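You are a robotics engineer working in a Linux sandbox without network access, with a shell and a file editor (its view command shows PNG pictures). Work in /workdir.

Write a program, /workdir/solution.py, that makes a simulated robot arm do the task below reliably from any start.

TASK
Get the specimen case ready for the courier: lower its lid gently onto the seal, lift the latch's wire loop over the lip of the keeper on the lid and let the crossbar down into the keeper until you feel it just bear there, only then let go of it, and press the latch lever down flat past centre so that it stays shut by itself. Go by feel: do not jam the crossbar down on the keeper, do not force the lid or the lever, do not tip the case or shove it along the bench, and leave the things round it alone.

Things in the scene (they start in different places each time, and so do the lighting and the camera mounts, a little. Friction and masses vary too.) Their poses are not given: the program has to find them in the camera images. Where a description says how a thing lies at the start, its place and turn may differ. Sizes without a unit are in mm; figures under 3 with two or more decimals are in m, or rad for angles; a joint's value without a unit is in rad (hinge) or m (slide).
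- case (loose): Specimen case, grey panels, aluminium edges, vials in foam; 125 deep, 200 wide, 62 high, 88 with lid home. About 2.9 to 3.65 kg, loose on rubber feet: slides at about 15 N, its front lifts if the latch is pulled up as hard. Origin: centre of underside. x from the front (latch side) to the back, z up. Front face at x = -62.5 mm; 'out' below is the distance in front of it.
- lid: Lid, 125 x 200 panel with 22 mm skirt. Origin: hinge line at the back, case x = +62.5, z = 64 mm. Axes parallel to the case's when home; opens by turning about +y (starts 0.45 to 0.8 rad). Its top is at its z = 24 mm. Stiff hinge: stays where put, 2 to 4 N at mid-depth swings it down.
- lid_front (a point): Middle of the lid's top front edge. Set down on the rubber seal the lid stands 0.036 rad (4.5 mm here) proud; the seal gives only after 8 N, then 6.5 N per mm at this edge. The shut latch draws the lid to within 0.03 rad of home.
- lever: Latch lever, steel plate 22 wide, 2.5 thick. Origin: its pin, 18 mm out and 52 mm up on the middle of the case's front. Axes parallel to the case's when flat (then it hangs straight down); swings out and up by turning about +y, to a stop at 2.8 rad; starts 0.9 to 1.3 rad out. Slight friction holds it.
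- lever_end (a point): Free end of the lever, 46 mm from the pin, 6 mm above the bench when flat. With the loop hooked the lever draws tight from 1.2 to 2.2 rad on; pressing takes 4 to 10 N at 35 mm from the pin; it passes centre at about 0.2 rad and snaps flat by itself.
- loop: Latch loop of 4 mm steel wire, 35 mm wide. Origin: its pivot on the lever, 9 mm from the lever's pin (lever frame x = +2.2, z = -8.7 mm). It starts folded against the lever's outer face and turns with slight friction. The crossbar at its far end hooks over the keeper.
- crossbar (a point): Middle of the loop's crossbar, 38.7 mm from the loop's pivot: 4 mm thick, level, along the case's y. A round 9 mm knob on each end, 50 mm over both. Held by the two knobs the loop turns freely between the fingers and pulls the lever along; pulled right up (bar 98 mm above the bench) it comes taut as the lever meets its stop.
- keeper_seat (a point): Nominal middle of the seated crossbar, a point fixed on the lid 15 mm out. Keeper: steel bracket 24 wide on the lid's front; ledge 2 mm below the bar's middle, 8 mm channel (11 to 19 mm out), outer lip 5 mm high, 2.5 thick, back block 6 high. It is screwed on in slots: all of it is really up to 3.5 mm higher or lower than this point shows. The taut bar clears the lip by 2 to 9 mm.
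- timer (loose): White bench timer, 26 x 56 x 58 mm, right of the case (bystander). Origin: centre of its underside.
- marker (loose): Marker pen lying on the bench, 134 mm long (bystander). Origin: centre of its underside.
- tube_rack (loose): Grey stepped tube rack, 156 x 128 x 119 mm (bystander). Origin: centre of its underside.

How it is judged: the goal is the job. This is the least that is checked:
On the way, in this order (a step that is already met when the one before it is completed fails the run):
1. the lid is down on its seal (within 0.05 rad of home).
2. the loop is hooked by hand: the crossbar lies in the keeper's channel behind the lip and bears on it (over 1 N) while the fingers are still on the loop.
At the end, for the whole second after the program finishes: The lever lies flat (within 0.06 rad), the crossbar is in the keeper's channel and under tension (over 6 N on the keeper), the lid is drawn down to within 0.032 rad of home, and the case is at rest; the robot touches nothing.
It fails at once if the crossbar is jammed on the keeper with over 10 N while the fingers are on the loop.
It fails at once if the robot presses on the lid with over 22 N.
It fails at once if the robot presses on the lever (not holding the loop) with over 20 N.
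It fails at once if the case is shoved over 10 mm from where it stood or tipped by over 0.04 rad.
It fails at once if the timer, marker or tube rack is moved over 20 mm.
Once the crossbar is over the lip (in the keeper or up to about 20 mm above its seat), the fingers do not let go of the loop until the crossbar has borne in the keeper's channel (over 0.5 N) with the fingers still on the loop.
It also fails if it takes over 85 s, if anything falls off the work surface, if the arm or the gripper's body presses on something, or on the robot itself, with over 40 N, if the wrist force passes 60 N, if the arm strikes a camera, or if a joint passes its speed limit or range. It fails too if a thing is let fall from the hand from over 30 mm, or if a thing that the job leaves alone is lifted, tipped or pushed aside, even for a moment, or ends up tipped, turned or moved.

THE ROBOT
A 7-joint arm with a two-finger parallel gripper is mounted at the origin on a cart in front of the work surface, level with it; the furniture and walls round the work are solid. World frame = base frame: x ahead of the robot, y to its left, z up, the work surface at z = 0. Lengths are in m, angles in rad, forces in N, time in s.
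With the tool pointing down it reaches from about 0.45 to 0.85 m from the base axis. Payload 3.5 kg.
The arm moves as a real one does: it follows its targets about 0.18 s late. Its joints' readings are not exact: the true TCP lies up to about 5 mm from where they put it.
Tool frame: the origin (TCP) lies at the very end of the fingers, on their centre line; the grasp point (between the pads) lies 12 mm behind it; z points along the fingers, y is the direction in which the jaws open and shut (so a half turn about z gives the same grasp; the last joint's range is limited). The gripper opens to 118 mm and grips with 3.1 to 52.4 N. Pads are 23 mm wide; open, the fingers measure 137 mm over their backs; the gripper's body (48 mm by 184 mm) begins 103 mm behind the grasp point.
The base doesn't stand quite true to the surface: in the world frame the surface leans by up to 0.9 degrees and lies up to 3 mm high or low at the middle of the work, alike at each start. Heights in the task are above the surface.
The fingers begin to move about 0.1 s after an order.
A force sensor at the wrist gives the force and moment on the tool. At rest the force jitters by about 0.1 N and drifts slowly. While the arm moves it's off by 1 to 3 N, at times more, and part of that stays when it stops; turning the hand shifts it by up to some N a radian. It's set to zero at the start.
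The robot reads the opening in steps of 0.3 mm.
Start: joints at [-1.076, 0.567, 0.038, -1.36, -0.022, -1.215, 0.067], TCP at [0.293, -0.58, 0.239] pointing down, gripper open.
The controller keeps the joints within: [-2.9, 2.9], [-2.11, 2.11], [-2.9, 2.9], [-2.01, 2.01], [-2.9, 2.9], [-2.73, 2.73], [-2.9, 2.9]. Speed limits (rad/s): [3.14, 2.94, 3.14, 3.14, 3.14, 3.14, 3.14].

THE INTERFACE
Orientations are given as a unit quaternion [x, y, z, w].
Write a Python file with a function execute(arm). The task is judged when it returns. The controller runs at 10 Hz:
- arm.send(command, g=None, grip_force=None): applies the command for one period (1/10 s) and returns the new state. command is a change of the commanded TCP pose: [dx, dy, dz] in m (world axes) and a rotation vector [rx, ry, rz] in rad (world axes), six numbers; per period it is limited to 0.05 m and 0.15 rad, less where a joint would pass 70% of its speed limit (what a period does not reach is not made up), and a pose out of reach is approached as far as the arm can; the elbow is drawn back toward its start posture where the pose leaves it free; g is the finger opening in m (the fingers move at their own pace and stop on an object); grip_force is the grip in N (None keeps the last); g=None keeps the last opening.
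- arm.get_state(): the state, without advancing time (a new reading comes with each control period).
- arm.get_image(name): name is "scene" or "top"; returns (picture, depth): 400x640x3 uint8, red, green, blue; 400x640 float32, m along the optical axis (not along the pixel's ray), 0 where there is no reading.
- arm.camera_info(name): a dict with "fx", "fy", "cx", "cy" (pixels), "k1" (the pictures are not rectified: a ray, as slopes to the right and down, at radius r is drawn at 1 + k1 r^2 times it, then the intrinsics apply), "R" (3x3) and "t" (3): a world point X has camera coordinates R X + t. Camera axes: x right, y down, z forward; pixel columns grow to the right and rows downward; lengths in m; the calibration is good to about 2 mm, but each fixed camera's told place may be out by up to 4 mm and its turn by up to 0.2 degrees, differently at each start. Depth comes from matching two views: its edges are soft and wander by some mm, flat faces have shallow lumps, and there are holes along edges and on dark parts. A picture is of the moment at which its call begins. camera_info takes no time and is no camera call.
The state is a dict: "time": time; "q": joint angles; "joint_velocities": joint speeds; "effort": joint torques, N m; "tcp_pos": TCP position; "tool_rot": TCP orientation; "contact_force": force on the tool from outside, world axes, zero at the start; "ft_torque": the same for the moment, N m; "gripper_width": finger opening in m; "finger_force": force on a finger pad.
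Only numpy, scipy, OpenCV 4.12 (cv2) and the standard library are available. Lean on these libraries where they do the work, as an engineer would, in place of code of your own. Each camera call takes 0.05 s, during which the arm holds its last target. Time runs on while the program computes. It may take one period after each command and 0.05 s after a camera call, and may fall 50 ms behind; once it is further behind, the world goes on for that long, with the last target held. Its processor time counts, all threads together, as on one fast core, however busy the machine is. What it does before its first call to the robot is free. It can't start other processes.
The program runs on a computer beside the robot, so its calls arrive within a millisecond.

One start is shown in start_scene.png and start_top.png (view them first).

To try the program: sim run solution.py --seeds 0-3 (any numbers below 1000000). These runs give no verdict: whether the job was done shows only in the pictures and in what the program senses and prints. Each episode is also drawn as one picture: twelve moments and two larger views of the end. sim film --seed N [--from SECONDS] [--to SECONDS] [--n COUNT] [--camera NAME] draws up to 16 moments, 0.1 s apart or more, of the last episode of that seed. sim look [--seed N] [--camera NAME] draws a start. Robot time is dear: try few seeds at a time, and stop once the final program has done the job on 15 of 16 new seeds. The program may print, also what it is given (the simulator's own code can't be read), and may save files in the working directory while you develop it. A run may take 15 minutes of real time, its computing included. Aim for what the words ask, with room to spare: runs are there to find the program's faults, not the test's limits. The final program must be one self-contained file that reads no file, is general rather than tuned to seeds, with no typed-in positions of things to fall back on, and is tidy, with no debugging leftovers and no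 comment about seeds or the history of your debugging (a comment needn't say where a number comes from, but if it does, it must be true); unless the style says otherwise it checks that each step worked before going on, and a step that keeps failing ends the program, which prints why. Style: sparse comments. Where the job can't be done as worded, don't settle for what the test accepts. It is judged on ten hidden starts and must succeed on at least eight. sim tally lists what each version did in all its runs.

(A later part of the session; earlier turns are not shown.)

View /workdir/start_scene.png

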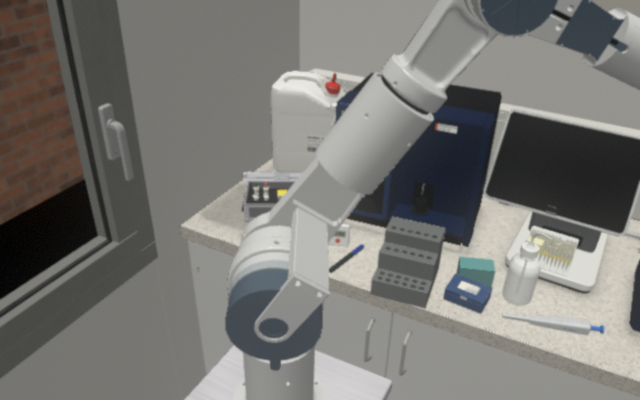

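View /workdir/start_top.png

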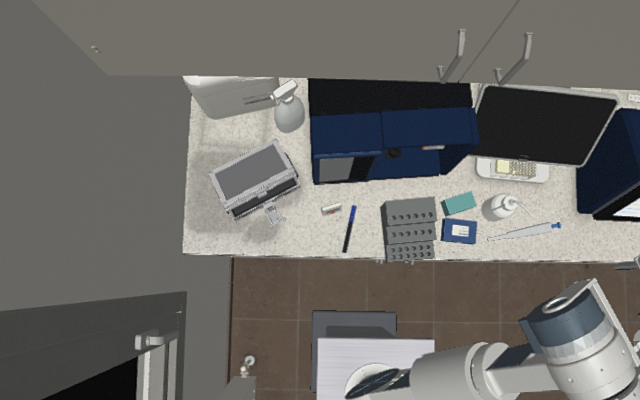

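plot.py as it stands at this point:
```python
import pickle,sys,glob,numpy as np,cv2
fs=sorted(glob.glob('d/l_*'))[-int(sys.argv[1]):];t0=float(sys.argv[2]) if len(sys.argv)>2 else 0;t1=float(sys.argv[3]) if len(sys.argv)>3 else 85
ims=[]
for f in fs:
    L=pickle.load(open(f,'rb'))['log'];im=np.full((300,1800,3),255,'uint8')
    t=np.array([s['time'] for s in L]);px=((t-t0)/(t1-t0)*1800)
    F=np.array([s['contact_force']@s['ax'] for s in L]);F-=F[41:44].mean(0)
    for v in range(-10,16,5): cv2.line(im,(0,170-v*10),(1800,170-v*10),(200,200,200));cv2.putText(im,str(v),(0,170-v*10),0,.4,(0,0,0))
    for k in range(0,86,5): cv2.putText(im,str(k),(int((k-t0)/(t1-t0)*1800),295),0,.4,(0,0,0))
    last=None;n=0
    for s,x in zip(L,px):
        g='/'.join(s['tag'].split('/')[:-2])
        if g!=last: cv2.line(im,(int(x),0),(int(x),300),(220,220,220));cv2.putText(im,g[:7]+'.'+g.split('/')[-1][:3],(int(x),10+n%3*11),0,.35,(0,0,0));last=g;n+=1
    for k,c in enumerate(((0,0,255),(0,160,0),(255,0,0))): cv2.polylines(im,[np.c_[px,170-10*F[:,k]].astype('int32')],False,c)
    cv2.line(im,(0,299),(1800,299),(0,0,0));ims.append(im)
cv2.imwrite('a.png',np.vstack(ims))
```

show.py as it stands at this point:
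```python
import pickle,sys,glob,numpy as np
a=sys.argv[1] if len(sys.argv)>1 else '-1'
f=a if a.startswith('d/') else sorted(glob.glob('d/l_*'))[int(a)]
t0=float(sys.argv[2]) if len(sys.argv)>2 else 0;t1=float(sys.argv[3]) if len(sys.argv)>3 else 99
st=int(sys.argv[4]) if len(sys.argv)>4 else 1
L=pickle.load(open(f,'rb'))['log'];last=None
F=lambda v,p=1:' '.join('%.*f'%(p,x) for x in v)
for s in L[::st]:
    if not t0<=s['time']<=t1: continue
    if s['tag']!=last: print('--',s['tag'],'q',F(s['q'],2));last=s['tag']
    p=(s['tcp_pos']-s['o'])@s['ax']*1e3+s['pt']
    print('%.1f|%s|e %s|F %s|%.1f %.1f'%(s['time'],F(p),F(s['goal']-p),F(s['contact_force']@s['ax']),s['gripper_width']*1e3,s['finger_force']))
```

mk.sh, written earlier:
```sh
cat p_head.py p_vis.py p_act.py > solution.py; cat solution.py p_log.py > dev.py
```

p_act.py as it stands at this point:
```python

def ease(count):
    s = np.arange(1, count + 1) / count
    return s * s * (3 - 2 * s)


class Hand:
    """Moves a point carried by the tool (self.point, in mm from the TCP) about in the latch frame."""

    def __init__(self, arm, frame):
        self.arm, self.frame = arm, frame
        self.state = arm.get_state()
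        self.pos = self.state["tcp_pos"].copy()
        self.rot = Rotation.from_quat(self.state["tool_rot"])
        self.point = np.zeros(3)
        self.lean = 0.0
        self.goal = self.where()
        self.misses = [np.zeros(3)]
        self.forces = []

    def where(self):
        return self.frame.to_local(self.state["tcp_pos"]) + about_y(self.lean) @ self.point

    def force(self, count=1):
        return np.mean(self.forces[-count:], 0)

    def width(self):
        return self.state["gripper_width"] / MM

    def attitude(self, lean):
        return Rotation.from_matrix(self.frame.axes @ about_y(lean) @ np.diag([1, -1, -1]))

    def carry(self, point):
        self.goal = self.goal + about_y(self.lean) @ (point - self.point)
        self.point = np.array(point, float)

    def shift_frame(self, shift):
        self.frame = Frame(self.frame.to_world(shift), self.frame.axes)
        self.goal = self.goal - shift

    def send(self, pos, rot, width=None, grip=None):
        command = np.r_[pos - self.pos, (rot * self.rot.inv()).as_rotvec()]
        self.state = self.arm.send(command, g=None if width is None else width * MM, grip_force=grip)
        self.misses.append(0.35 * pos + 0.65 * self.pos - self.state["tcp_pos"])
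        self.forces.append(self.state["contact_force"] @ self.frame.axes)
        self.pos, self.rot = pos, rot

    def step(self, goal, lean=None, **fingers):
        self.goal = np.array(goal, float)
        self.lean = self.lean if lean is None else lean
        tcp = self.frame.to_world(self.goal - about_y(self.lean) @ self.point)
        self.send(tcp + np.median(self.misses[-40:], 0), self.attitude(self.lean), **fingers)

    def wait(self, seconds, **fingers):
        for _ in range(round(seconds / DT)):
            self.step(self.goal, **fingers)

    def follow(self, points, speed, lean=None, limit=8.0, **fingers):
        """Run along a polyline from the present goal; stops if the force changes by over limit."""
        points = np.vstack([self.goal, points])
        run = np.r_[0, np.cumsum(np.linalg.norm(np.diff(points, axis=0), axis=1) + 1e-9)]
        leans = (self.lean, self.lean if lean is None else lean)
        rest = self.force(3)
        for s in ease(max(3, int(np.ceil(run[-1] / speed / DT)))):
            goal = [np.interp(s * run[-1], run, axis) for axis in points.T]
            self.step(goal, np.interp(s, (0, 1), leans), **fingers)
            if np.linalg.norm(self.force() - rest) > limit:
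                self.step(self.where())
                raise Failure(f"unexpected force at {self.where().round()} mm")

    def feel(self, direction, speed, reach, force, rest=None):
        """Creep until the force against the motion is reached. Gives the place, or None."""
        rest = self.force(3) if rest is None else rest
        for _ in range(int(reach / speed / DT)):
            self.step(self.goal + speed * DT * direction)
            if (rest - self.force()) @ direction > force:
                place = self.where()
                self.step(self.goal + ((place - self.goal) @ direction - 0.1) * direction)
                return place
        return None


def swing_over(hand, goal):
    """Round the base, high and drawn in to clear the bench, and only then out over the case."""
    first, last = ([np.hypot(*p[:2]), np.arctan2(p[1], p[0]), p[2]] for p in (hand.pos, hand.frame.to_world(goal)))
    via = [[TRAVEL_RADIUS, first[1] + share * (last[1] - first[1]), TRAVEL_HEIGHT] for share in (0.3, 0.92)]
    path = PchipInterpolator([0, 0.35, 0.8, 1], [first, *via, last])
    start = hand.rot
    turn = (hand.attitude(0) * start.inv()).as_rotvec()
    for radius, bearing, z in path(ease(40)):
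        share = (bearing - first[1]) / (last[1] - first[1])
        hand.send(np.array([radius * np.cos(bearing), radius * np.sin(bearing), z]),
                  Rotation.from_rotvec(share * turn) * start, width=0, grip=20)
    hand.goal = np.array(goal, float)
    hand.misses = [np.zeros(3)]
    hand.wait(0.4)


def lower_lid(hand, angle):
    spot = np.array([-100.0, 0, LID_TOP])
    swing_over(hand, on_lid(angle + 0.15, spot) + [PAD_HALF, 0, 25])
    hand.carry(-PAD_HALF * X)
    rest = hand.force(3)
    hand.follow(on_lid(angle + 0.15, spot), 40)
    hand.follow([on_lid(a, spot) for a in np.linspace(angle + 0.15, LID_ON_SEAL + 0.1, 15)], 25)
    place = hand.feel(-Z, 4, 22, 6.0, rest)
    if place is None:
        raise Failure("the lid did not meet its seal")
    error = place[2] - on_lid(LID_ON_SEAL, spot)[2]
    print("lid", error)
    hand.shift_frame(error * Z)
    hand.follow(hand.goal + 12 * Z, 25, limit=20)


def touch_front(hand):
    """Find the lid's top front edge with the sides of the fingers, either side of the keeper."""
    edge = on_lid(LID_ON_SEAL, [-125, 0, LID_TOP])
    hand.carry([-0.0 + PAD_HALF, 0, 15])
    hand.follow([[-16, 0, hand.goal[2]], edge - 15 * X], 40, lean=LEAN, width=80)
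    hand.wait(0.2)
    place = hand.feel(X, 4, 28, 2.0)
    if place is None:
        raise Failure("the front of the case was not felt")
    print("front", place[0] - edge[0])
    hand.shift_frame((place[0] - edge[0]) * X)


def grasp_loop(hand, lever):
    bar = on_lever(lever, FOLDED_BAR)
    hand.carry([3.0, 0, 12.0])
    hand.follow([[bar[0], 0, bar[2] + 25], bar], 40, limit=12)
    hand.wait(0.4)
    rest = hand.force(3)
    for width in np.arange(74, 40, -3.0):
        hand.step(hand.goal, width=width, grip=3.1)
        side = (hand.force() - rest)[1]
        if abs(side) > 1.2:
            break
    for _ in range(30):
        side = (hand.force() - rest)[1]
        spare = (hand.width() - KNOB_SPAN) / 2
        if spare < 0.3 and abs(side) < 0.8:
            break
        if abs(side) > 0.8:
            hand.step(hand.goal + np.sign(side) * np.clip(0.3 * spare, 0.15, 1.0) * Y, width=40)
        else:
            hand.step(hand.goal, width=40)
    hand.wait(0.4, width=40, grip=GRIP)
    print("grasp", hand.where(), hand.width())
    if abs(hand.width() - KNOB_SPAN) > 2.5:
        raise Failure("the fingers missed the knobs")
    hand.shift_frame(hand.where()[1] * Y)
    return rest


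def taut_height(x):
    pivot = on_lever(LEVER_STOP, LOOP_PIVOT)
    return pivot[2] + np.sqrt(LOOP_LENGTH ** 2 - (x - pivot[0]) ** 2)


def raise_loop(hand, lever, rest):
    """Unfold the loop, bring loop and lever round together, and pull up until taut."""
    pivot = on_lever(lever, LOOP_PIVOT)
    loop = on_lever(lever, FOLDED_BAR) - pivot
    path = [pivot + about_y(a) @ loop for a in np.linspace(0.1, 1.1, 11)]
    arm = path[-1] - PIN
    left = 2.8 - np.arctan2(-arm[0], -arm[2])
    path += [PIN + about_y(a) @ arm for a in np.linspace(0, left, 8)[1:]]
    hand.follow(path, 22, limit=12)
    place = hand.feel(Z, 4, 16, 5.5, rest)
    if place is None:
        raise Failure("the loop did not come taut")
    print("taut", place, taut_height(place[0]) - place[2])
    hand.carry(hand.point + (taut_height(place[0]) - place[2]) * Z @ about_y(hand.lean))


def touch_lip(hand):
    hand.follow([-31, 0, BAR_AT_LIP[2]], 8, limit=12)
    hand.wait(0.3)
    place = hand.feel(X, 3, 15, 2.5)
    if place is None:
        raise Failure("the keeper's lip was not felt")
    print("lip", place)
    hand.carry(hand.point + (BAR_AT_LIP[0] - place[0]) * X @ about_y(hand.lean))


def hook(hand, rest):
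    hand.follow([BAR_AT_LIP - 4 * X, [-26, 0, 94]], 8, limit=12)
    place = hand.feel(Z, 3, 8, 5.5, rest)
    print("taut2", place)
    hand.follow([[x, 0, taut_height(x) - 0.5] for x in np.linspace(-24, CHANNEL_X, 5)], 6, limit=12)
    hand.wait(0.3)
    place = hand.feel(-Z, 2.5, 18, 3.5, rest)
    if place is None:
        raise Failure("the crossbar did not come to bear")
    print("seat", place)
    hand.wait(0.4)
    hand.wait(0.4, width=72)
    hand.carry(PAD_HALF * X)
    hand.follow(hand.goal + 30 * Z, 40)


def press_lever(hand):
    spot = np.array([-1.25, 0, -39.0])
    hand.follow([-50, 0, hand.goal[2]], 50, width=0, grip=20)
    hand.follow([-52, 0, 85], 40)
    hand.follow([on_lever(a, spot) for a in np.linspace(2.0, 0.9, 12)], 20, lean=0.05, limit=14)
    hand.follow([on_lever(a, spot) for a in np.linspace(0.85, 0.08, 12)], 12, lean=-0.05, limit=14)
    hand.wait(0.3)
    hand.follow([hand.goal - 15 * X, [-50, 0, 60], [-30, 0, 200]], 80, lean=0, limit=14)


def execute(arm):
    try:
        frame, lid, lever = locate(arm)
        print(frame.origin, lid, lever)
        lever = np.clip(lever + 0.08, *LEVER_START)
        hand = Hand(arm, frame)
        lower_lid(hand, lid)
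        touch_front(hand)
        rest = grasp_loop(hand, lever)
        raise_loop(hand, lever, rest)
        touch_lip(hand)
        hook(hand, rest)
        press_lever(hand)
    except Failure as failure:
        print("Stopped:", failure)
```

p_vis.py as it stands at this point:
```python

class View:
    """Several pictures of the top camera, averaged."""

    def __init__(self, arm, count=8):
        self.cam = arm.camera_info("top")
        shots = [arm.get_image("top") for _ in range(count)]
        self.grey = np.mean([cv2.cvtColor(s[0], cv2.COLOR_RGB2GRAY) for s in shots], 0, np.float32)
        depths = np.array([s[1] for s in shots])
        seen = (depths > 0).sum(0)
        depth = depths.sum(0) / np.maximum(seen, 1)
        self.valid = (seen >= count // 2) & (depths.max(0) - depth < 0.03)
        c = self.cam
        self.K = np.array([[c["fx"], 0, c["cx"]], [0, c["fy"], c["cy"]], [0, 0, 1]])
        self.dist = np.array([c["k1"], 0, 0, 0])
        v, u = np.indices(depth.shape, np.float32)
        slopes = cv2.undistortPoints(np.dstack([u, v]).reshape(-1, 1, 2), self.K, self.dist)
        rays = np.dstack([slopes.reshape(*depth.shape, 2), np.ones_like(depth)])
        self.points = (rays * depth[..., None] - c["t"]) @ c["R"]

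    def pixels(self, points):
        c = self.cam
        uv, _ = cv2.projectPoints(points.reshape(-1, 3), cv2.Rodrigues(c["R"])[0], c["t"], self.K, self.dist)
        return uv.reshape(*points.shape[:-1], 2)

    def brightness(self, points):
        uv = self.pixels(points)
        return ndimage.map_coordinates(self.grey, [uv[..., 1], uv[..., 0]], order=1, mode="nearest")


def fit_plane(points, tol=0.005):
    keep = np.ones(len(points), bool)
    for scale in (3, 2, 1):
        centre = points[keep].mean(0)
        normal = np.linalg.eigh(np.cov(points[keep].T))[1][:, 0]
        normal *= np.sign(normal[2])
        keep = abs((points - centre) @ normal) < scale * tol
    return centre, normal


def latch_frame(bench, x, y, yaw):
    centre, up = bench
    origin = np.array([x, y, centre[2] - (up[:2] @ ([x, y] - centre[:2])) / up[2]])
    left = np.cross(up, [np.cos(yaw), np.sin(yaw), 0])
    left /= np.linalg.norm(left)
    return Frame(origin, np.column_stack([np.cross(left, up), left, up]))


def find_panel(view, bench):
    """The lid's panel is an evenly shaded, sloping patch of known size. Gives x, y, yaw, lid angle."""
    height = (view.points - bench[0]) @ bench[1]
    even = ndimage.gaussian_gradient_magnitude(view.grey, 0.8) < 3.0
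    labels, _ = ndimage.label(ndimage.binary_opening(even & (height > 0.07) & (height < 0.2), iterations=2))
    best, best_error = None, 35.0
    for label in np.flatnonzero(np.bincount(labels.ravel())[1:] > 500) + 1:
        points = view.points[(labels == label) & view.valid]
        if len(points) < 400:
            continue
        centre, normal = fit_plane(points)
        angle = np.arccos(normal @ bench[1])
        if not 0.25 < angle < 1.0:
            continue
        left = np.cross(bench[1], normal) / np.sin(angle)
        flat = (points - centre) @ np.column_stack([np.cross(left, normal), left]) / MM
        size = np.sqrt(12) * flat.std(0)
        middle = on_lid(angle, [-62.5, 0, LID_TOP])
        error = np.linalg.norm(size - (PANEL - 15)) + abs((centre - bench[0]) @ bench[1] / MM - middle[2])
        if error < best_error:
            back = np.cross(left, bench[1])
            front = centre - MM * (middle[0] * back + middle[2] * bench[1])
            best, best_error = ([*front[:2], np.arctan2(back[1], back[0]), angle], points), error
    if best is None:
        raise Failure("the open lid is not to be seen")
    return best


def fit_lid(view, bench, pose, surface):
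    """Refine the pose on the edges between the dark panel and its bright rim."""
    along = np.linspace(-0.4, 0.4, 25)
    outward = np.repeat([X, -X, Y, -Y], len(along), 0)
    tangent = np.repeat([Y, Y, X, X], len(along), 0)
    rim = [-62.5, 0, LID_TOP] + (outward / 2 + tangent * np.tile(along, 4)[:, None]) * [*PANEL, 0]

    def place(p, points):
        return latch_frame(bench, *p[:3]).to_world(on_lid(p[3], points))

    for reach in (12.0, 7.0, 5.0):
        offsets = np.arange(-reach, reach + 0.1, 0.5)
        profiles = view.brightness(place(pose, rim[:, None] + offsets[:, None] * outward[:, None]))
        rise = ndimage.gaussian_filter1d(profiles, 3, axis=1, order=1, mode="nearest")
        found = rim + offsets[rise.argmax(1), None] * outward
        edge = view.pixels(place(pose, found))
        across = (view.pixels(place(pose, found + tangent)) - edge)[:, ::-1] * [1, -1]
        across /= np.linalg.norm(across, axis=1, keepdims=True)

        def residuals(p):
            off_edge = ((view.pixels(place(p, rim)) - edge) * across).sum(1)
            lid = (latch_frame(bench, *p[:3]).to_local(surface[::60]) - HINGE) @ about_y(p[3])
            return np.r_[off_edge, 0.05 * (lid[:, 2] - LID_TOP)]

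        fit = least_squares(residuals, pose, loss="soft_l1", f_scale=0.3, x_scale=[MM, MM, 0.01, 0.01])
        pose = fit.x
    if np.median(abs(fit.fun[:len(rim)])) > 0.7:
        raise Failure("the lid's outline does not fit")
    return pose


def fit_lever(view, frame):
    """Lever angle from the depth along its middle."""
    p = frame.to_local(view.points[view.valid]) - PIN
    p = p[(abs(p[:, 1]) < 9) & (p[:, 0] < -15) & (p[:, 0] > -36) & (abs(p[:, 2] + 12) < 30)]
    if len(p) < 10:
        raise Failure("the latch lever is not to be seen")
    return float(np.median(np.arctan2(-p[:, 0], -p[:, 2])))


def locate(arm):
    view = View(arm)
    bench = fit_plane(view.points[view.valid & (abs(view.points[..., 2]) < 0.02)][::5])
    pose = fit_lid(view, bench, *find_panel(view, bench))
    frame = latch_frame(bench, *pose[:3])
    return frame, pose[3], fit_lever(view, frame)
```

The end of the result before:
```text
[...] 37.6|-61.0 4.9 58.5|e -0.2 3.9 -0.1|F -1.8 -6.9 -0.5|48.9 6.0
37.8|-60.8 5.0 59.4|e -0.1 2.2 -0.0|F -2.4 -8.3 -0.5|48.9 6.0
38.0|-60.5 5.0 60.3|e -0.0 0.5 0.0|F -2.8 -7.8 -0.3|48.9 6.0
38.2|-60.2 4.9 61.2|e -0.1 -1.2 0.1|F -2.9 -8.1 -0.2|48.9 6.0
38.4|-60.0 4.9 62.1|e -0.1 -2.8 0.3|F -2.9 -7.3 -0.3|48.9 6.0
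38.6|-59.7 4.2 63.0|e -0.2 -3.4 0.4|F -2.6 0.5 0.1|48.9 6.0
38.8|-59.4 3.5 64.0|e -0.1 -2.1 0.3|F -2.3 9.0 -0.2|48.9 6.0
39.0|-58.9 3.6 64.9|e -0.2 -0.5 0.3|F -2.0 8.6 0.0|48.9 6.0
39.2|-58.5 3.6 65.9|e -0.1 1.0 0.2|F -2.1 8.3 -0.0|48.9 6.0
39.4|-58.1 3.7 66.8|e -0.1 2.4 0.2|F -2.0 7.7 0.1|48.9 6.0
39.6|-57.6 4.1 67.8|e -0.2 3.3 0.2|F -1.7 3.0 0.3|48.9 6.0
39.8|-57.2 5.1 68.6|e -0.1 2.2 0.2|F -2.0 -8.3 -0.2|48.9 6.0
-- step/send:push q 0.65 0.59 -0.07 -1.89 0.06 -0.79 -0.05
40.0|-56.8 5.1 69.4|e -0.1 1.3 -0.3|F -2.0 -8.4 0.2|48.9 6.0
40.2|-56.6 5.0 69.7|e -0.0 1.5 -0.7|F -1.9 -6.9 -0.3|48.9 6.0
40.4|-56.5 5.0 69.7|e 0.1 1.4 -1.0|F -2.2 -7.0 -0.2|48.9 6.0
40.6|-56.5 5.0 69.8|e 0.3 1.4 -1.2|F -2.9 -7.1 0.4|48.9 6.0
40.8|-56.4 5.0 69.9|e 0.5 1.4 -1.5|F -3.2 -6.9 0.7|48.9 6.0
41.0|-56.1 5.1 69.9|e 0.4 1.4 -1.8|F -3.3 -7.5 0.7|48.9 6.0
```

```bash
cd /workdir; python3 - <<'E'
s=open('p_act.py').read()
def rep(a,b):
    global s
    assert a in s,a
    s=s.replace(a,b)
rep('''        self.misses = [np.zeros(3)]
        self.forces = []
''','''        self.offset = np.zeros(3)
        self.misses, self.forces = [], []
        self.rest = np.zeros(3)
        self.holding = False
''')
rep('''        self.lean = self.lean if lean is None else lean
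        tcp''','''        self.lean = self.lean if lean is None else lean
        if self.holding:
            self.centre()
        tcp''')
rep("np.median(self.misses[-40:], 0)","self.offset")
rep('''    def step(self, goal''','''    def trim(self):
        """Take out the standing difference between command and reading, as seen in the last creep."""
        self.offset = np.median(self.misses[-18:-5], 0)

    def centre(self):
        """Move the frame sideways to where both fingers bear alike on the knobs."""
        side = (self.force() - self.rest)[1]
        spare = max(self.width() - KNOB_SPAN, 0) / 2 if abs(side) > 1.5 else 0
        middle = self.where()[1] + np.sign(side) * spare + 0.1 * side
        self.frame = Frame(self.frame.to_world(0.4 * middle * Y), self.frame.axes)

    def step(self, goal''')
rep("    hand.misses = [np.zeros(3)]\n","")
rep("@ direction - 0.1) * direction","@ direction - back) * direction")
rep("force, rest=None):","force, rest=None, back=0.5):")
rep("hand.feel(-Z, 4, 22, 6.0, rest)","hand.feel(-Z, 4, 22, 4.5, rest, back=1.5)")
rep("hand.feel(X, 4, 28, 2.0)","hand.feel(X, 5, 28, 2.0, back=1.5)")
rep('''    print("front"''','''    hand.trim()
    print("front"''')
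a=s.index('def grasp_loop');b=s.index('def taut_height')
s=s[:a]+'''def grasp_loop(hand, lever):
    bar = on_lever(lever, FOLDED_BAR)
    hand.carry([3.0, 0, 14.0])
    hand.follow([[bar[0], 0, bar[2] + 25], bar], 40, limit=12)
    hand.wait(0.4)
    hand.rest = hand.force(3)
    hand.holding = True
    for width in np.arange(74, 44, -2.5):
        hand.step(hand.goal, width=width, grip=3.1)
    for _ in range(20):
        hand.step(hand.goal, width=40)
        if hand.width() < KNOB_SPAN + 0.5 and abs((hand.force() - hand.rest)[1]) < 3:
            break
    hand.wait(0.2, grip=GRIP)
    print("grasp", hand.where(), hand.width())
    if abs(hand.width() - KNOB_SPAN) > 3:
        raise Failure("the fingers missed the knobs")
    return hand.rest


'''+s[b:]
a=s.index("    pivot = on_lever(lever, LOOP_PIVOT)");b=s.index("    hand.follow(path, 22")
s=s[:a]+'''    arm = on_lever(lever, FOLDED_BAR) - PIN
    first = np.arctan2(-arm[0], -arm[2])
    path = [on_lever(a, -np.interp(a - first, (0, 0.55), (np.linalg.norm(arm), 39.5)) * Z)
            for a in np.linspace(first, 2.8, 16)]
'''+s[b:]
rep("hand.feel(Z, 4, 16, 5.5, rest)","hand.feel(Z, 4, 20, 5.5, rest)")
rep("    hand.wait(0.4, width=72)","    hand.holding = False\n    hand.wait(0.4, width=72)")
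rep("lever + 0.08","lever + 0.13")
rep("hand.feel(-Z, 2.5, 18, 3.5, rest)","hand.feel(-Z, 2.5, 18, 3.5, rest, back=0)")
open('p_act.py','w').write(s)
E
sed -i 's/^FOLDED_BAR.*/FOLDED_BAR = np.array([-10.0, 0.0, -45.4])/' p_head.py
sh mk.sh; sim run dev.py --seeds 3; python3 plot.py 1 0 70;python3 show.py -1 19 60
```

View /workdir/a.png

```text
seed 3: ran (26.03 s, 0.13 s of it while the program computed)
  peaks (forces smoothed over 0.04 s; joint_speed as a share of its limit): {'wrist_N': 12.48, 'joint_speed': 0.23}
  printed:
    [0.45962955 0.27331617 0.00497802] 0.4969080691894948 0.9171963372476156
    lid 1.0977143013923012
    front 3.0609945671823784
    grasp [-6.21766085e+01 -5.88564745e-02  3.77021340e+01] 48.222
    Stopped: unexpected force at [-33.  -0.  89.] mm
    d/l_1799214976303.pkl
seed 3 drawn, picture: /workdir/pics/film_11_3.png
1 run
-- grasp_loop/follow/step/send q 0.62 0.60 -0.04 -1.87 0.04 -0.80 -0.04
19.0|-47.7 0.1 70.6|e -9.0 -0.1 -4.6|F -1.3 0.5 0.1|80.0 0.0
19.1|-52.8 0.1 67.9|e -8.8 -0.1 -4.5|F -1.1 0.7 -0.7|80.0 0.0
19.2|-57.6 0.0 65.1|e -4.7 -0.0 -6.6|F -2.0 0.3 -0.2|80.0 0.0
19.3|-59.7 0.0 62.8|e -2.6 -0.0 -9.2|F -1.6 0.4 -0.2|80.0 0.0
19.4|-59.8 0.1 59.8|e -2.5 -0.1 -10.6|F -1.5 0.5 0.3|80.0 0.0
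19.5|-60.5 0.1 54.3|e -1.8 -0.1 -8.9|F -1.0 0.0 -0.2|80.0 0.0
19.6|-61.3 0.0 49.0|e -1.0 -0.0 -6.6|F -1.0 0.3 -0.2|80.0 0.0
19.7|-61.6 0.0 44.8|e -0.7 -0.0 -4.9|F -1.2 0.5 0.0|80.0 0.0
19.8|-61.7 -0.0 41.9|e -0.6 0.0 -3.4|F -1.0 -0.0 -0.3|80.0 0.0
19.9|-61.7 -0.0 39.8|e -0.6 0.0 -1.8|F -1.4 1.0 0.1|80.0 0.0
-- grasp_loop/wait/step/send q 0.63 0.64 -0.05 -1.93 0.06 -0.71 -0.06
20.0|-61.8 -0.0 38.6|e -0.6 0.0 -0.7|F -1.2 1.0 -0.0|80.0 0.0
20.1|-61.7 -0.0 38.2|e -0.6 0.0 -0.2|F -1.2 0.8 -0.3|80.0 0.0
20.2|-61.7 -0.0 38.1|e -0.6 0.0 -0.1|F -1.3 0.8 -0.1|80.0 0.0
20.3|-61.7 -0.0 38.1|e -0.6 0.0 -0.1|F -1.4 0.9 -0.1|80.0 0.0
-- grasp_loop/step/send q 0.63 0.64 -0.06 -1.93 0.06 -0.71 -0.06
20.4|-61.8 -0.0 38.0|e -0.5 0.0 -0.0|F -1.4 0.8 -0.1|80.0 0.0
20.5|-61.9 -0.0 37.9|e -0.4 0.0 0.0|F -1.3 0.9 -0.3|74.9 0.0
20.6|-61.9 -0.0 37.9|e -0.4 0.0 0.1|F -1.3 0.8 -0.3|71.8 0.0
20.7|-62.0 -0.0 37.9|e -0.3 0.0 0.1|F -1.5 0.9 -0.2|69.4 0.0
20.8|-62.0 -0.0 37.9|e -0.3 0.0 0.1|F -1.4 0.8 -0.4|67.0 0.0
20.9|-62.1 -0.0 37.8|e -0.3 0.0 0.1|F -1.3 0.7 -0.1|64.3 0.0
21.0|-62.1 -0.0 37.8|e -0.2 0.0 0.1|F -1.1 0.8 -0.1|61.9 0.0
21.1|-62.1 -0.0 37.8|e -0.2 0.0 0.1|F -1.2 0.8 -0.2|59.5 0.0
21.2|-62.2 0.2 37.8|e -0.2 -0.2 0.2|F -1.4 2.3 -0.3|56.8 0.7
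21.3|-62.2 0.8 37.7|e -0.1 -0.8 0.3|F -2.6 5.9 -0.4|54.4 2.6
21.4|-62.2 -0.3 37.6|e -0.1 0.3 0.3|F -2.5 6.6 -0.3|53.7 3.0
21.5|-62.2 -0.4 37.6|e -0.1 0.4 0.3|F -2.9 6.7 -0.4|52.0 3.0
21.6|-62.2 0.3 37.6|e -0.1 -0.3 0.4|F -3.1 6.8 -0.3|49.6 3.0
21.7|-62.1 0.6 37.6|e -0.2 -0.6 0.4|F -2.5 4.9 -0.1|48.6 3.0
21.8|-62.1 0.4 37.6|e -0.2 -0.4 0.4|F -2.8 3.1 -0.1|48.6 3.0
-- grasp_loop/wait/step/send q 0.64 0.64 -0.06 -1.93 0.06 -0.71 -0.06
21.9|-62.2 0.1 37.7|e -0.2 -0.1 0.3|F -2.4 4.3 0.0|48.2 5.9
22.0|-62.2 -0.1 37.7|e -0.1 0.1 0.3|F -2.0 4.1 -0.4|48.2 5.9
-- raise_loop/follow/step/send q 0.64 0.64 -0.06 -1.93 0.06 -0.71 -0.06
22.1|-62.2 -0.1 37.7|e -0.1 0.1 0.4|F -1.8 3.7 -0.5|48.2 5.9
22.2|-62.2 -0.2 37.8|e -0.1 0.2 1.1|F -1.8 3.5 -0.2|48.2 5.9
22.3|-62.2 -0.2 37.8|e -0.1 0.2 2.1|F -1.6 3.6 -0.4|48.2 5.9
22.4|-62.2 -0.2 37.8|e -0.1 0.2 3.5|F -1.5 3.5 -0.2|48.2 5.9
22.5|-62.3 -0.2 37.9|e 0.1 0.2 5.1|F 1.1 3.0 -0.5|48.2 5.9
22.6|-62.5 -0.2 39.2|e 0.6 0.2 5.8|F 2.1 2.7 -0.4|48.2 5.9
22.7|-62.6 -0.1 42.1|e 0.9 0.1 5.2|F 1.1 2.7 -0.4|48.2 5.9
22.8|-62.2 -0.1 44.9|e 1.1 0.1 4.8|F 0.4 2.3 -1.2|48.2 5.9
22.9|-61.6 -0.1 47.6|e 1.1 0.1 4.7|F 0.4 1.4 -0.8|48.2 5.9
23.0|-60.7 0.0 50.3|e 1.2 -0.0 4.7|F 0.6 0.7 -1.0|48.2 5.9
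23.1|-59.7 0.1 53.1|e 1.5 -0.1 4.8|F 0.3 0.6 -1.3|48.2 5.9
23.2|-58.7 0.1 55.9|e 1.7 -0.1 4.8|F 0.8 0.4 -1.3|48.2 5.9
23.3|-57.4 -0.0 58.7|e 1.7 0.0 5.0|F 0.4 0.3 -1.6|48.2 5.9
23.4|-56.1 -0.0 61.6|e 1.5 0.0 5.1|F 0.6 1.4 -2.3|48.2 5.9
23.5|-54.6 -0.1 64.7|e 1.4 0.1 5.1|F 1.3 1.9 -2.7|48.2 5.9
23.6|-53.2 -0.1 67.7|e 1.5 0.1 4.9|F 1.7 1.9 -2.7|48.2 6.0
23.7|-51.9 -0.1 70.6|e 2.0 0.1 4.6|F 1.7 2.4 -2.9|48.2 6.0
23.8|-50.4 -0.2 73.4|e 2.5 0.2 4.3|F 1.8 2.8 -3.4|48.2 6.0
23.9|-48.7 -0.2 76.0|e 2.8 0.2 3.9|F 1.7 2.6 -3.6|48.2 6.0
24.0|-46.8 -0.2 78.4|e 3.1 0.2 3.5|F 2.0 2.8 -4.3|48.2 6.0
24.1|-44.8 -0.2 80.5|e 3.1 0.2 3.1|F 1.4 3.5 -4.9|48.2 6.0
24.2|-42.8 -0.3 82.4|e 3.2 0.3 2.6|F 1.2 3.6 -5.0|48.2 6.2
24.3|-40.4 -0.2 84.1|e 2.8 0.2 2.1|F 2.5 2.9 -7.8|48.6 6.2
24.4|-38.0 0.1 85.7|e 2.2 -0.1 1.5|F 2.4 -0.8 -10.1|48.6 6.5
24.5|-36.2 0.1 87.1|e 1.9 -0.1 0.8|F 2.1 -1.5 -8.8|48.6 6.2
24.6|-34.7 0.3 88.3|e 1.7 -0.3 0.2|F 2.3 -0.6 -11.0|48.6 6.0
24.7|-33.4 -0.1 89.3|e -1.4 0.4 -1.0|F 1.7 -0.5 -10.7|48.9 6.0
```

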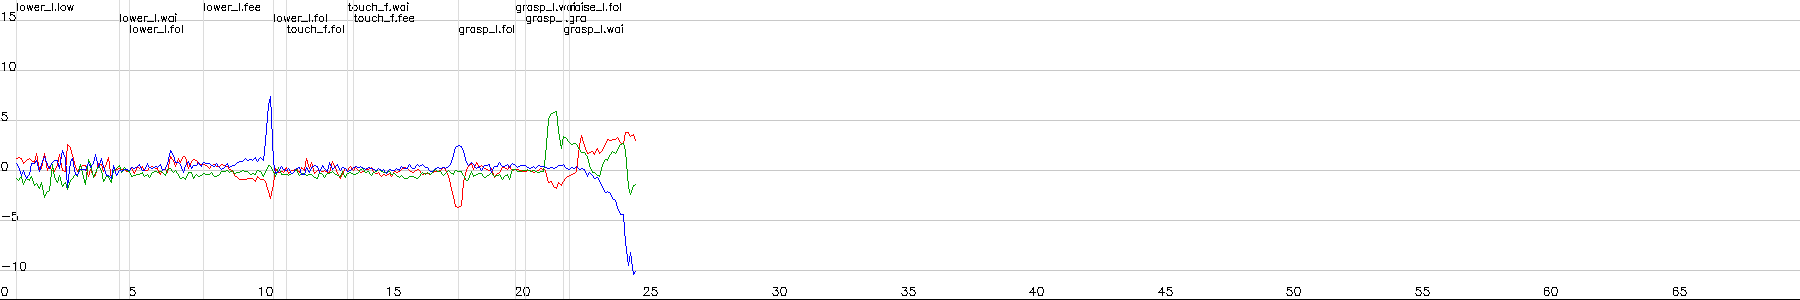

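```bash
cd /workdir; python3 - <<'E'
s=open('p_vis.py').read()
a=s.index('def fit_lever');b=s.index('def locate')
s=s[:a]+s[b:]
s=s.replace('''    frame = latch_frame(bench, *pose[:3])
    return frame, pose[3], fit_lever(view, frame)''','''    return latch_frame(bench, *pose[:3]), pose[3]''')
open('p_vis.py','w').write(s)
s=open('p_act.py').read()
def rep(a,b):
    global s
    assert a in s,a
    s=s.replace(a,b)
rep('''def grasp_loop(hand, lever):
    bar = on_lever(lever, FOLDED_BAR)
    hand.carry([3.0, 0, 14.0])
    hand.follow([[bar[0], 0, bar[2] + 25], bar], 40, limit=12)
''','''def find_crossbar(hand):
    """The cameras cannot tell how high the loop stands: come down on it with shut fingertips."""
    angles = np.linspace(LEVER_START[0] - 0.15, LEVER_START[1] + 0.15)
    bars = np.array([on_lever(a, FOLDED_BAR) for a in angles])
    x = bars[:, 0].min() + 1
    hand.carry(np.zeros(3))
    hand.follow([x, 0, hand.goal[2]], 50, limit=12)
    hand.follow([x, 0, bars[-1, 2] + WIRE], 40, width=0)
    while hand.state["finger_force"] < 0.05:
        if hand.goal[2] < bars[0, 2] + WIRE:
            raise Failure("the crossbar was not felt")
        hand.step(hand.goal - 1.2 * Z)
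    print("bar", hand.where(), hand.state["finger_force"])
    hand.step(hand.where())
    lever = np.interp(hand.where()[2] - WIRE, bars[:, 2], angles)
    print("lever", lever)
    hand.follow(hand.goal + 8 * Z, 25)
    return lever


def grasp_loop(hand, lever):
    hand.wait(0.4, width=78)
    hand.carry([3.0, 0, 13.0])
    hand.follow(on_lever(lever, FOLDED_BAR), 30)
''')
rep("frame, lid, lever = locate","frame, lid = locate")
rep("        print(frame.origin, lid, lever)\n        lever = np.clip(lever + 0.13, *LEVER_START)\n","        print(frame.origin, lid)\n")
rep("        rest = grasp_loop","        lever = find_crossbar(hand)\n        rest = grasp_loop")
rep("5.5, rest","7.5, rest")
open('p_act.py','w').write(s)
E
sed -i 's/^GRIP = .*/GRIP = 7.0/; s/^KNOB_SPAN/WIRE = 2.0\nKNOB_SPAN/' p_head.py
sh mk.sh; sim run dev.py --seeds 3; python3 plot.py 1 0 70;python3 show.py -1 19 66
```

View /workdir/a.png

```text
seed 3: ran (32.23 s, 0.13 s of it while the program computed)
  peaks (forces smoothed over 0.04 s; joint_speed as a share of its limit): {'wrist_N': 10.06, 'joint_speed': 0.23}
  printed:
    [0.45962955 0.27331617 0.00497802] 0.4969080691894948
    lid 1.0977143013923012
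    front 3.0609945671823784
    bar [-6.28637924e+01  2.47721965e-02  4.00346589e+01] 0.10911942226812243
    lever 1.0243822509227256
    grasp [-61.55830058   0.12350896  36.70063616] 48.906000000000006
    taut [-3.04893778e+01 -2.18849485e-02  9.75861982e+01] -0.15995015233092147
    Stopped: unexpected force at [-29.  -0.  94.] mm
    d/l_1799215055891.pkl
seed 3 drawn, picture: /workdir/pics/film_12_3.png
1 run
-- find_crossbar/follow/step/send q 0.63 0.55 -0.05 -1.89 0.04 -0.83 -0.05
19.0|-61.8 0.1 77.6|e -1.7 -0.1 -8.8|F -1.4 0.5 0.3|43.4 0.0
19.1|-61.6 0.1 74.4|e -1.9 -0.1 -10.6|F -1.2 0.7 -0.4|20.5 0.0
19.2|-62.1 0.0 68.6|e -1.3 -0.0 -8.7|F -1.9 0.3 -0.3|3.1 0.0
19.3|-62.7 0.0 63.3|e -0.7 -0.0 -4.9|F -1.4 0.4 -0.3|0.3 0.0
-- find_crossbar/step/send q 0.63 0.58 -0.05 -1.90 0.05 -0.79 -0.05
19.4|-63.0 -0.0 60.0|e -0.5 0.0 -2.8|F -1.5 0.4 -0.2|0.3 0.0
19.5|-62.9 -0.0 58.3|e -0.6 0.0 -2.3|F -1.3 0.2 -0.3|0.3 0.0
19.6|-62.8 -0.0 57.1|e -0.7 0.0 -2.2|F -1.2 0.2 -0.3|0.3 0.0
19.7|-62.8 -0.0 55.8|e -0.6 0.0 -2.2|F -1.2 0.4 0.0|0.3 0.0
19.8|-62.9 -0.0 54.6|e -0.6 0.0 -2.1|F -1.0 0.1 -0.2|0.3 0.0
19.9|-62.9 -0.0 53.3|e -0.6 0.0 -2.0|F -1.3 0.9 0.2|0.3 0.0
20.0|-62.9 -0.0 52.1|e -0.6 0.0 -2.0|F -1.3 1.0 0.1|0.3 0.0
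20.1|-62.9 -0.0 50.8|e -0.6 0.0 -2.0|F -1.4 0.6 -0.4|0.3 0.0
20.2|-62.9 -0.0 49.6|e -0.6 0.0 -2.0|F -1.6 0.8 -0.1|0.3 0.0
20.3|-62.9 -0.0 48.4|e -0.6 0.0 -2.0|F -1.8 1.0 -0.3|0.3 0.0
20.4|-62.9 -0.0 47.2|e -0.5 0.0 -2.0|F -1.5 0.7 -0.4|0.3 0.0
20.5|-62.9 -0.0 46.0|e -0.5 0.0 -2.0|F -1.4 0.6 -0.3|0.3 0.0
20.6|-62.9 -0.0 44.8|e -0.6 0.0 -2.0|F -1.2 0.5 -0.6|0.3 0.0
20.7|-62.9 -0.0 43.6|e -0.6 0.0 -2.0|F -1.8 0.8 -0.1|0.3 0.0
20.8|-62.9 -0.0 42.4|e -0.6 0.0 -2.0|F -1.3 0.5 -0.4|0.3 0.0
20.9|-62.9 -0.0 41.2|e -0.6 0.0 -2.0|F -0.9 0.4 0.1|0.3 0.0
21.0|-62.9 0.0 40.0|e -0.6 -0.0 -2.0|F -0.8 0.8 -0.0|0.3 0.1
21.1|-62.9 0.0 39.0|e 0.0 -0.0 1.1|F -0.9 0.9 -0.1|0.3 0.1
-- find_crossbar/follow/step/send q 0.63 0.62 -0.06 -1.91 0.06 -0.75 -0.06
21.2|-63.0 0.0 38.8|e 0.1 0.0 2.5|F -1.0 0.9 -0.1|0.3 0.2
21.3|-63.0 -0.0 38.8|e 0.1 0.1 5.2|F -1.1 1.0 -0.1|0.3 0.2
21.4|-64.1 -0.1 39.1|e 1.2 0.1 7.6|F -1.1 1.0 -0.5|0.3 0.0
21.5|-65.8 -0.1 41.5|e 2.9 0.1 6.5|F -1.5 0.8 -0.5|0.3 0.0
-- grasp_loop/wait/step/send q 0.63 0.61 -0.06 -1.91 0.06 -0.76 -0.06
21.6|-65.0 -0.1 44.8|e 2.1 0.1 3.3|F -1.5 0.6 -0.2|0.3 0.0
21.7|-63.6 0.0 46.7|e 0.7 -0.0 1.3|F -0.8 0.5 0.2|14.7 0.0
21.8|-63.1 0.1 47.4|e 0.2 -0.0 0.7|F -1.3 0.5 0.2|36.9 0.0
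21.9|-62.8 0.0 47.6|e -0.0 -0.0 0.5|F -1.2 0.5 0.2|59.9 0.0
-- grasp_loop/follow/step/send q 0.63 0.60 -0.06 -1.90 0.06 -0.77 -0.06
22.0|-58.1 0.0 60.2|e -0.4 0.0 -0.7|F -1.0 0.7 -0.2|75.6 0.0
22.1|-58.1 -0.0 60.2|e -0.8 0.0 -3.4|F -1.0 0.6 -0.4|77.6 0.0
22.2|-58.1 -0.0 60.3|e -1.4 0.0 -7.1|F -1.1 0.5 -0.2|78.0 0.0
22.3|-55.8 -0.1 59.1|e -4.3 0.1 -10.3|F -1.5 1.6 0.4|78.0 0.0
22.4|-55.0 0.0 54.8|e -5.8 -0.0 -10.4|F -1.4 0.7 0.1|78.0 0.0
22.5|-57.6 0.0 49.0|e -3.8 -0.0 -8.3|F -1.1 -0.2 -0.1|78.0 0.0
22.6|-59.4 -0.0 44.0|e -2.5 0.0 -6.0|F -1.2 0.4 0.0|78.0 0.0
22.7|-60.4 -0.0 40.4|e -1.6 0.0 -3.4|F -0.9 0.6 0.0|78.0 0.0
-- grasp_loop/wait/step/send q 0.64 0.64 -0.06 -1.92 0.06 -0.71 -0.06
22.8|-61.0 -0.0 38.2|e -1.0 0.0 -1.2|F -1.1 0.6 -0.6|78.0 0.0
22.9|-61.2 -0.0 37.4|e -0.8 0.0 -0.4|F -0.9 0.3 -0.3|78.0 0.0
23.0|-61.2 -0.0 37.2|e -0.8 0.0 -0.2|F -1.0 0.4 -0.2|78.0 0.0
23.1|-61.3 -0.0 37.1|e -0.7 0.0 -0.2|F -0.9 0.5 -0.4|78.0 0.0
-- grasp_loop/step/send q 0.64 0.64 -0.06 -1.92 0.06 -0.71 -0.06
23.2|-61.3 -0.0 37.1|e -0.7 0.0 -0.1|F -0.6 0.6 -0.2|78.0 0.0
23.3|-61.4 -0.0 37.0|e -0.6 0.0 -0.1|F -0.7 0.3 -0.2|74.6 0.0
23.4|-61.4 -0.0 37.0|e -0.6 0.0 -0.0|F -0.7 0.2 -0.4|71.8 0.0
23.5|-61.4 -0.0 37.0|e -0.6 0.0 -0.0|F -0.8 0.4 -0.3|69.4 0.0
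23.6|-61.4 -0.0 36.9|e -0.6 0.0 0.0|F -0.8 0.4 -0.2|67.0 0.0
23.7|-61.4 -0.0 36.9|e -0.5 0.0 0.0|F -0.6 0.5 -0.1|64.3 0.0
23.8|-61.5 -0.0 36.9|e -0.5 0.0 0.0|F -0.7 0.5 -0.3|61.9 0.0
23.9|-61.5 -0.0 36.9|e -0.5 0.0 0.0|F -0.7 0.3 -0.2|59.5 0.0
24.0|-61.5 0.4 36.9|e -0.5 -0.4 0.1|F -1.2 3.0 -0.3|56.8 1.2
24.1|-61.6 -0.5 36.8|e -0.4 0.5 0.2|F -2.3 6.6 -0.8|54.4 3.0
24.2|-61.5 -0.6 36.8|e -0.4 0.6 0.2|F -2.6 6.9 -0.6|52.7 3.1
24.3|-61.5 -0.2 36.8|e -0.5 0.2 0.2|F -2.6 7.3 -0.9|51.0 3.1
24.4|-61.5 0.3 36.7|e -0.5 -0.3 0.2|F -3.0 5.3 -0.7|49.2 3.1
24.5|-61.4 0.3 36.7|e -0.5 -0.3 0.2|F -2.7 2.8 -0.7|49.2 3.1
-- grasp_loop/wait/step/send q 0.64 0.64 -0.06 -1.92 0.07 -0.71 -0.06
24.6|-61.5 0.2 36.7|e -0.5 -0.2 0.2|F -3.3 2.0 -1.0|48.9 7.0
24.7|-61.6 0.1 36.7|e -0.4 -0.1 0.3|F -0.8 1.1 -0.4|48.9 7.0
-- raise_loop/follow/step/send q 0.64 0.64 -0.06 -1.92 0.07 -0.71 -0.06
24.8|-61.6 0.1 36.7|e -0.4 -0.1 0.5|F -0.9 0.3 -0.3|48.9 7.0
24.9|-61.6 -0.0 36.8|e -0.4 0.0 1.0|F -0.5 1.7 -0.5|48.9 7.0
25.0|-61.6 -0.0 36.8|e -0.4 0.0 2.0|F -0.4 1.2 -0.4|48.9 7.0
25.1|-61.6 -0.0 36.8|e -0.4 0.0 3.3|F -0.3 1.1 -0.5|48.9 7.0
25.2|-61.6 -0.0 36.8|e -0.4 0.0 4.9|F -0.4 1.1 -0.8|48.9 7.0
25.3|-62.0 0.0 38.3|e 0.1 -0.0 5.4|F 0.3 -0.0 0.1|48.9 7.0
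25.4|-62.5 -0.0 40.7|e 0.9 0.0 5.1|F 1.4 0.9 0.0|48.9 7.0
25.5|-63.1 -0.0 43.1|e 1.9 0.0 5.1|F 1.8 0.2 -0.7|48.9 7.0
25.6|-63.3 0.0 45.8|e 2.6 -0.0 5.0|F -0.4 -0.0 -0.6|48.9 7.0
25.7|-63.1 0.0 48.4|e 3.4 -0.0 5.0|F -3.1 0.9 -0.4|48.9 7.0
25.8|-62.5 -0.0 51.1|e 3.7 0.0 5.1|F -4.2 0.4 -0.1|48.9 7.0
25.9|-60.5 -0.0 54.0|e 3.0 0.0 4.9|F -3.8 0.4 -0.2|48.9 7.0
26.0|-58.4 -0.0 56.9|e 2.0 0.0 4.9|F -3.6 0.7 -0.2|48.9 7.0
26.1|-56.7 -0.0 59.9|e 1.4 0.0 5.0|F -2.3 1.2 0.2|48.9 7.0
26.2|-55.3 -0.0 62.8|e 1.1 0.0 5.0|F -2.0 0.8 -0.2|48.9 7.0
26.3|-53.5 -0.0 65.9|e 0.7 0.0 4.9|F -0.3 -0.1 -1.3|48.9 7.0
26.4|-51.9 0.0 68.9|e 0.8 -0.0 4.6|F 0.7 -0.2 -1.7|48.9 7.0
26.5|-50.5 0.1 71.7|e 1.2 -0.1 4.3|F 0.9 0.1 -2.6|48.9 7.0
26.6|-49.2 0.1 74.3|e 1.9 -0.1 4.1|F 0.9 -0.0 -2.8|48.9 7.0
26.7|-47.8 0.1 76.7|e 2.4 -0.1 3.7|F 0.2 -0.3 -2.8|48.9 7.0
26.8|-46.1 0.1 79.0|e 2.9 -0.1 3.3|F 0.6 0.2 -2.7|48.9 7.0
26.9|-44.2 0.0 81.0|e 3.0 -0.0 2.9|F 0.5 0.2 -3.2|48.9 7.0
27.0|-42.3 0.0 82.9|e 3.1 -0.0 2.4|F 0.2 0.4 -3.2|48.9 7.0
27.1|-40.3 -0.0 84.5|e 3.0 0.0 1.9|F -0.5 0.9 -3.3|48.9 7.0
27.2|-38.4 -0.1 86.1|e 2.7 0.1 1.2|F -0.4 2.4 -3.4|48.9 7.0
27.3|-36.4 -0.1 87.4|e 2.2 0.1 0.6|F -0.7 1.5 -3.6|48.9 7.0
27.4|-34.5 -0.1 88.6|e 1.6 0.1 -0.0|F -1.0 1.6 -4.0|48.9 7.0
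27.5|-33.0 -0.1 89.6|e 1.0 0.1 -0.7|F -1.0 1.7 -3.8|48.9 7.0
27.6|-31.7 -0.1 90.4|e 0.3 0.1 -1.2|F -0.7 1.2 -3.9|48.9 7.0
27.7|-31.0 -0.1 90.6|e -0.2 0.1 -1.4|F -1.5 1.2 -1.2|48.9 7.0
-- raise_loop/feel/step/send q 0.64 0.59 -0.06 -1.81 0.05 -0.87 -0.04
27.8|-30.8 -0.1 90.3|e -0.5 0.1 -0.7|F -1.9 1.5 0.8|48.9 7.0
27.9|-30.6 -0.1 90.1|e -0.6 0.1 -0.0|F -1.7 1.2 0.9|48.9 7.0
28.0|-30.7 -0.1 90.1|e -0.6 0.1 0.4|F -1.8 1.6 0.1|48.9 7.0
28.1|-30.7 -0.1 90.1|e -0.5 0.1 0.7|F -1.5 1.2 -1.1|48.9 7.0
28.2|-30.8 -0.1 90.2|e -0.5 0.1 1.1|F -1.4 0.9 -2.6|48.9 7.0
28.3|-30.9 -0.1 90.2|e -0.3 0.1 1.4|F -1.2 0.9 -3.2|48.9 7.0
28.4|-31.0 -0.1 90.3|e -0.2 0.1 1.7|F -1.0 0.9 -3.3|48.9 7.0
28.5|-31.1 -0.1 90.5|e -0.1 0.1 2.0|F -0.9 1.0 -3.4|48.9 7.0
28.6|-31.3 -0.1 90.6|e 0.0 0.1 2.3|F -1.0 1.0 -3.6|48.9 7.0
28.7|-31.4 -0.1 90.7|e 0.1 0.1 2.5|F -0.7 0.9 -3.5|48.9 7.0
28.8|-31.2 -0.1 91.5|e -0.0 0.1 2.1|F -0.7 1.4 -4.0|48.9 7.0
28.9|-31.0 -0.1 92.6|e -0.3 0.1 1.4|F -0.8 1.2 -4.0|48.9 7.0
29.0|-30.8 -0.1 93.4|e -0.4 0.1 1.0|F -0.8 0.8 -3.6|48.9 7.0
29.1|-30.7 -0.1 94.0|e -0.5 0.1 0.8|F -0.8 1.3 -3.7|48.9 7.0
29.2|-30.7 -0.1 94.4|e -0.5 0.1 0.8|F -0.8 1.2 -3.8|48.9 7.0
29.3|-30.7 -0.1 94.9|e -0.5 0.1 0.7|F -1.0 1.0 -3.6|48.9 7.0
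29.4|-30.7 -0.1 95.3|e -0.5 0.1 0.7|F -0.4 1.0 -3.7|48.9 7.0
29.5|-30.7 -0.0 95.7|e -0.6 0.0 0.7|F -0.6 1.1 -4.0|48.9 7.0
29.6|-30.7 -0.1 96.1|e -0.6 0.1 0.7|F -0.1 1.0 -4.4|48.9 7.0
29.7|-30.7 -0.1 96.5|e -0.6 0.1 0.7|F -0.2 1.0 -4.3|48.9 7.0
29.8|-30.6 -0.1 96.9|e -0.6 0.1 0.7|F -0.1 1.0 -4.8|48.9 7.0
29.9|-30.6 -0.0 97.3|e -0.6 0.0 0.7|F 0.2 0.6 -5.0|48.9 7.0
30.0|-30.5 -0.0 97.6|e -0.7 0.0 0.8|F 1.0 0.7 -7.8|48.9 7.0
30.1|-30.3 0.0 97.7|e -0.9 -0.0 -0.6|F 1.3 0.2 -10.2|48.9 7.0
-- touch_lip/follow/step/send q 0.64 0.58 -0.06 -1.81 0.05 -0.89 -0.04
30.2|-30.3 0.0 97.6|e -0.9 -0.0 -0.8|F 1.2 0.2 -9.7|48.9 7.0
30.3|-30.3 0.0 97.6|e -0.9 -0.0 -1.3|F 1.0 0.3 -9.7|48.9 7.0
30.4|-30.3 0.0 97.6|e -0.9 -0.0 -2.1|F 1.2 0.1 -9.5|48.9 7.0
30.5|-30.3 0.0 97.5|e -0.9 -0.0 -3.0|F 0.9 0.1 -9.1|48.9 7.0
30.6|-30.3 0.0 97.5|e -0.8 -0.0 -4.1|F 1.0 0.2 -8.8|48.9 7.0
30.7|-30.0 -0.0 97.2|e -1.1 0.0 -4.8|F -1.3 0.7 2.1|48.9 7.0
30.8|-29.4 -0.1 96.0|e -1.7 0.1 -4.7|F -2.0 1.9 4.5|48.9 7.0
30.9|-28.6 -0.1 94.3|e -0.8 0.0 1.7|F -1.3 1.9 2.3|48.9 7.0
```

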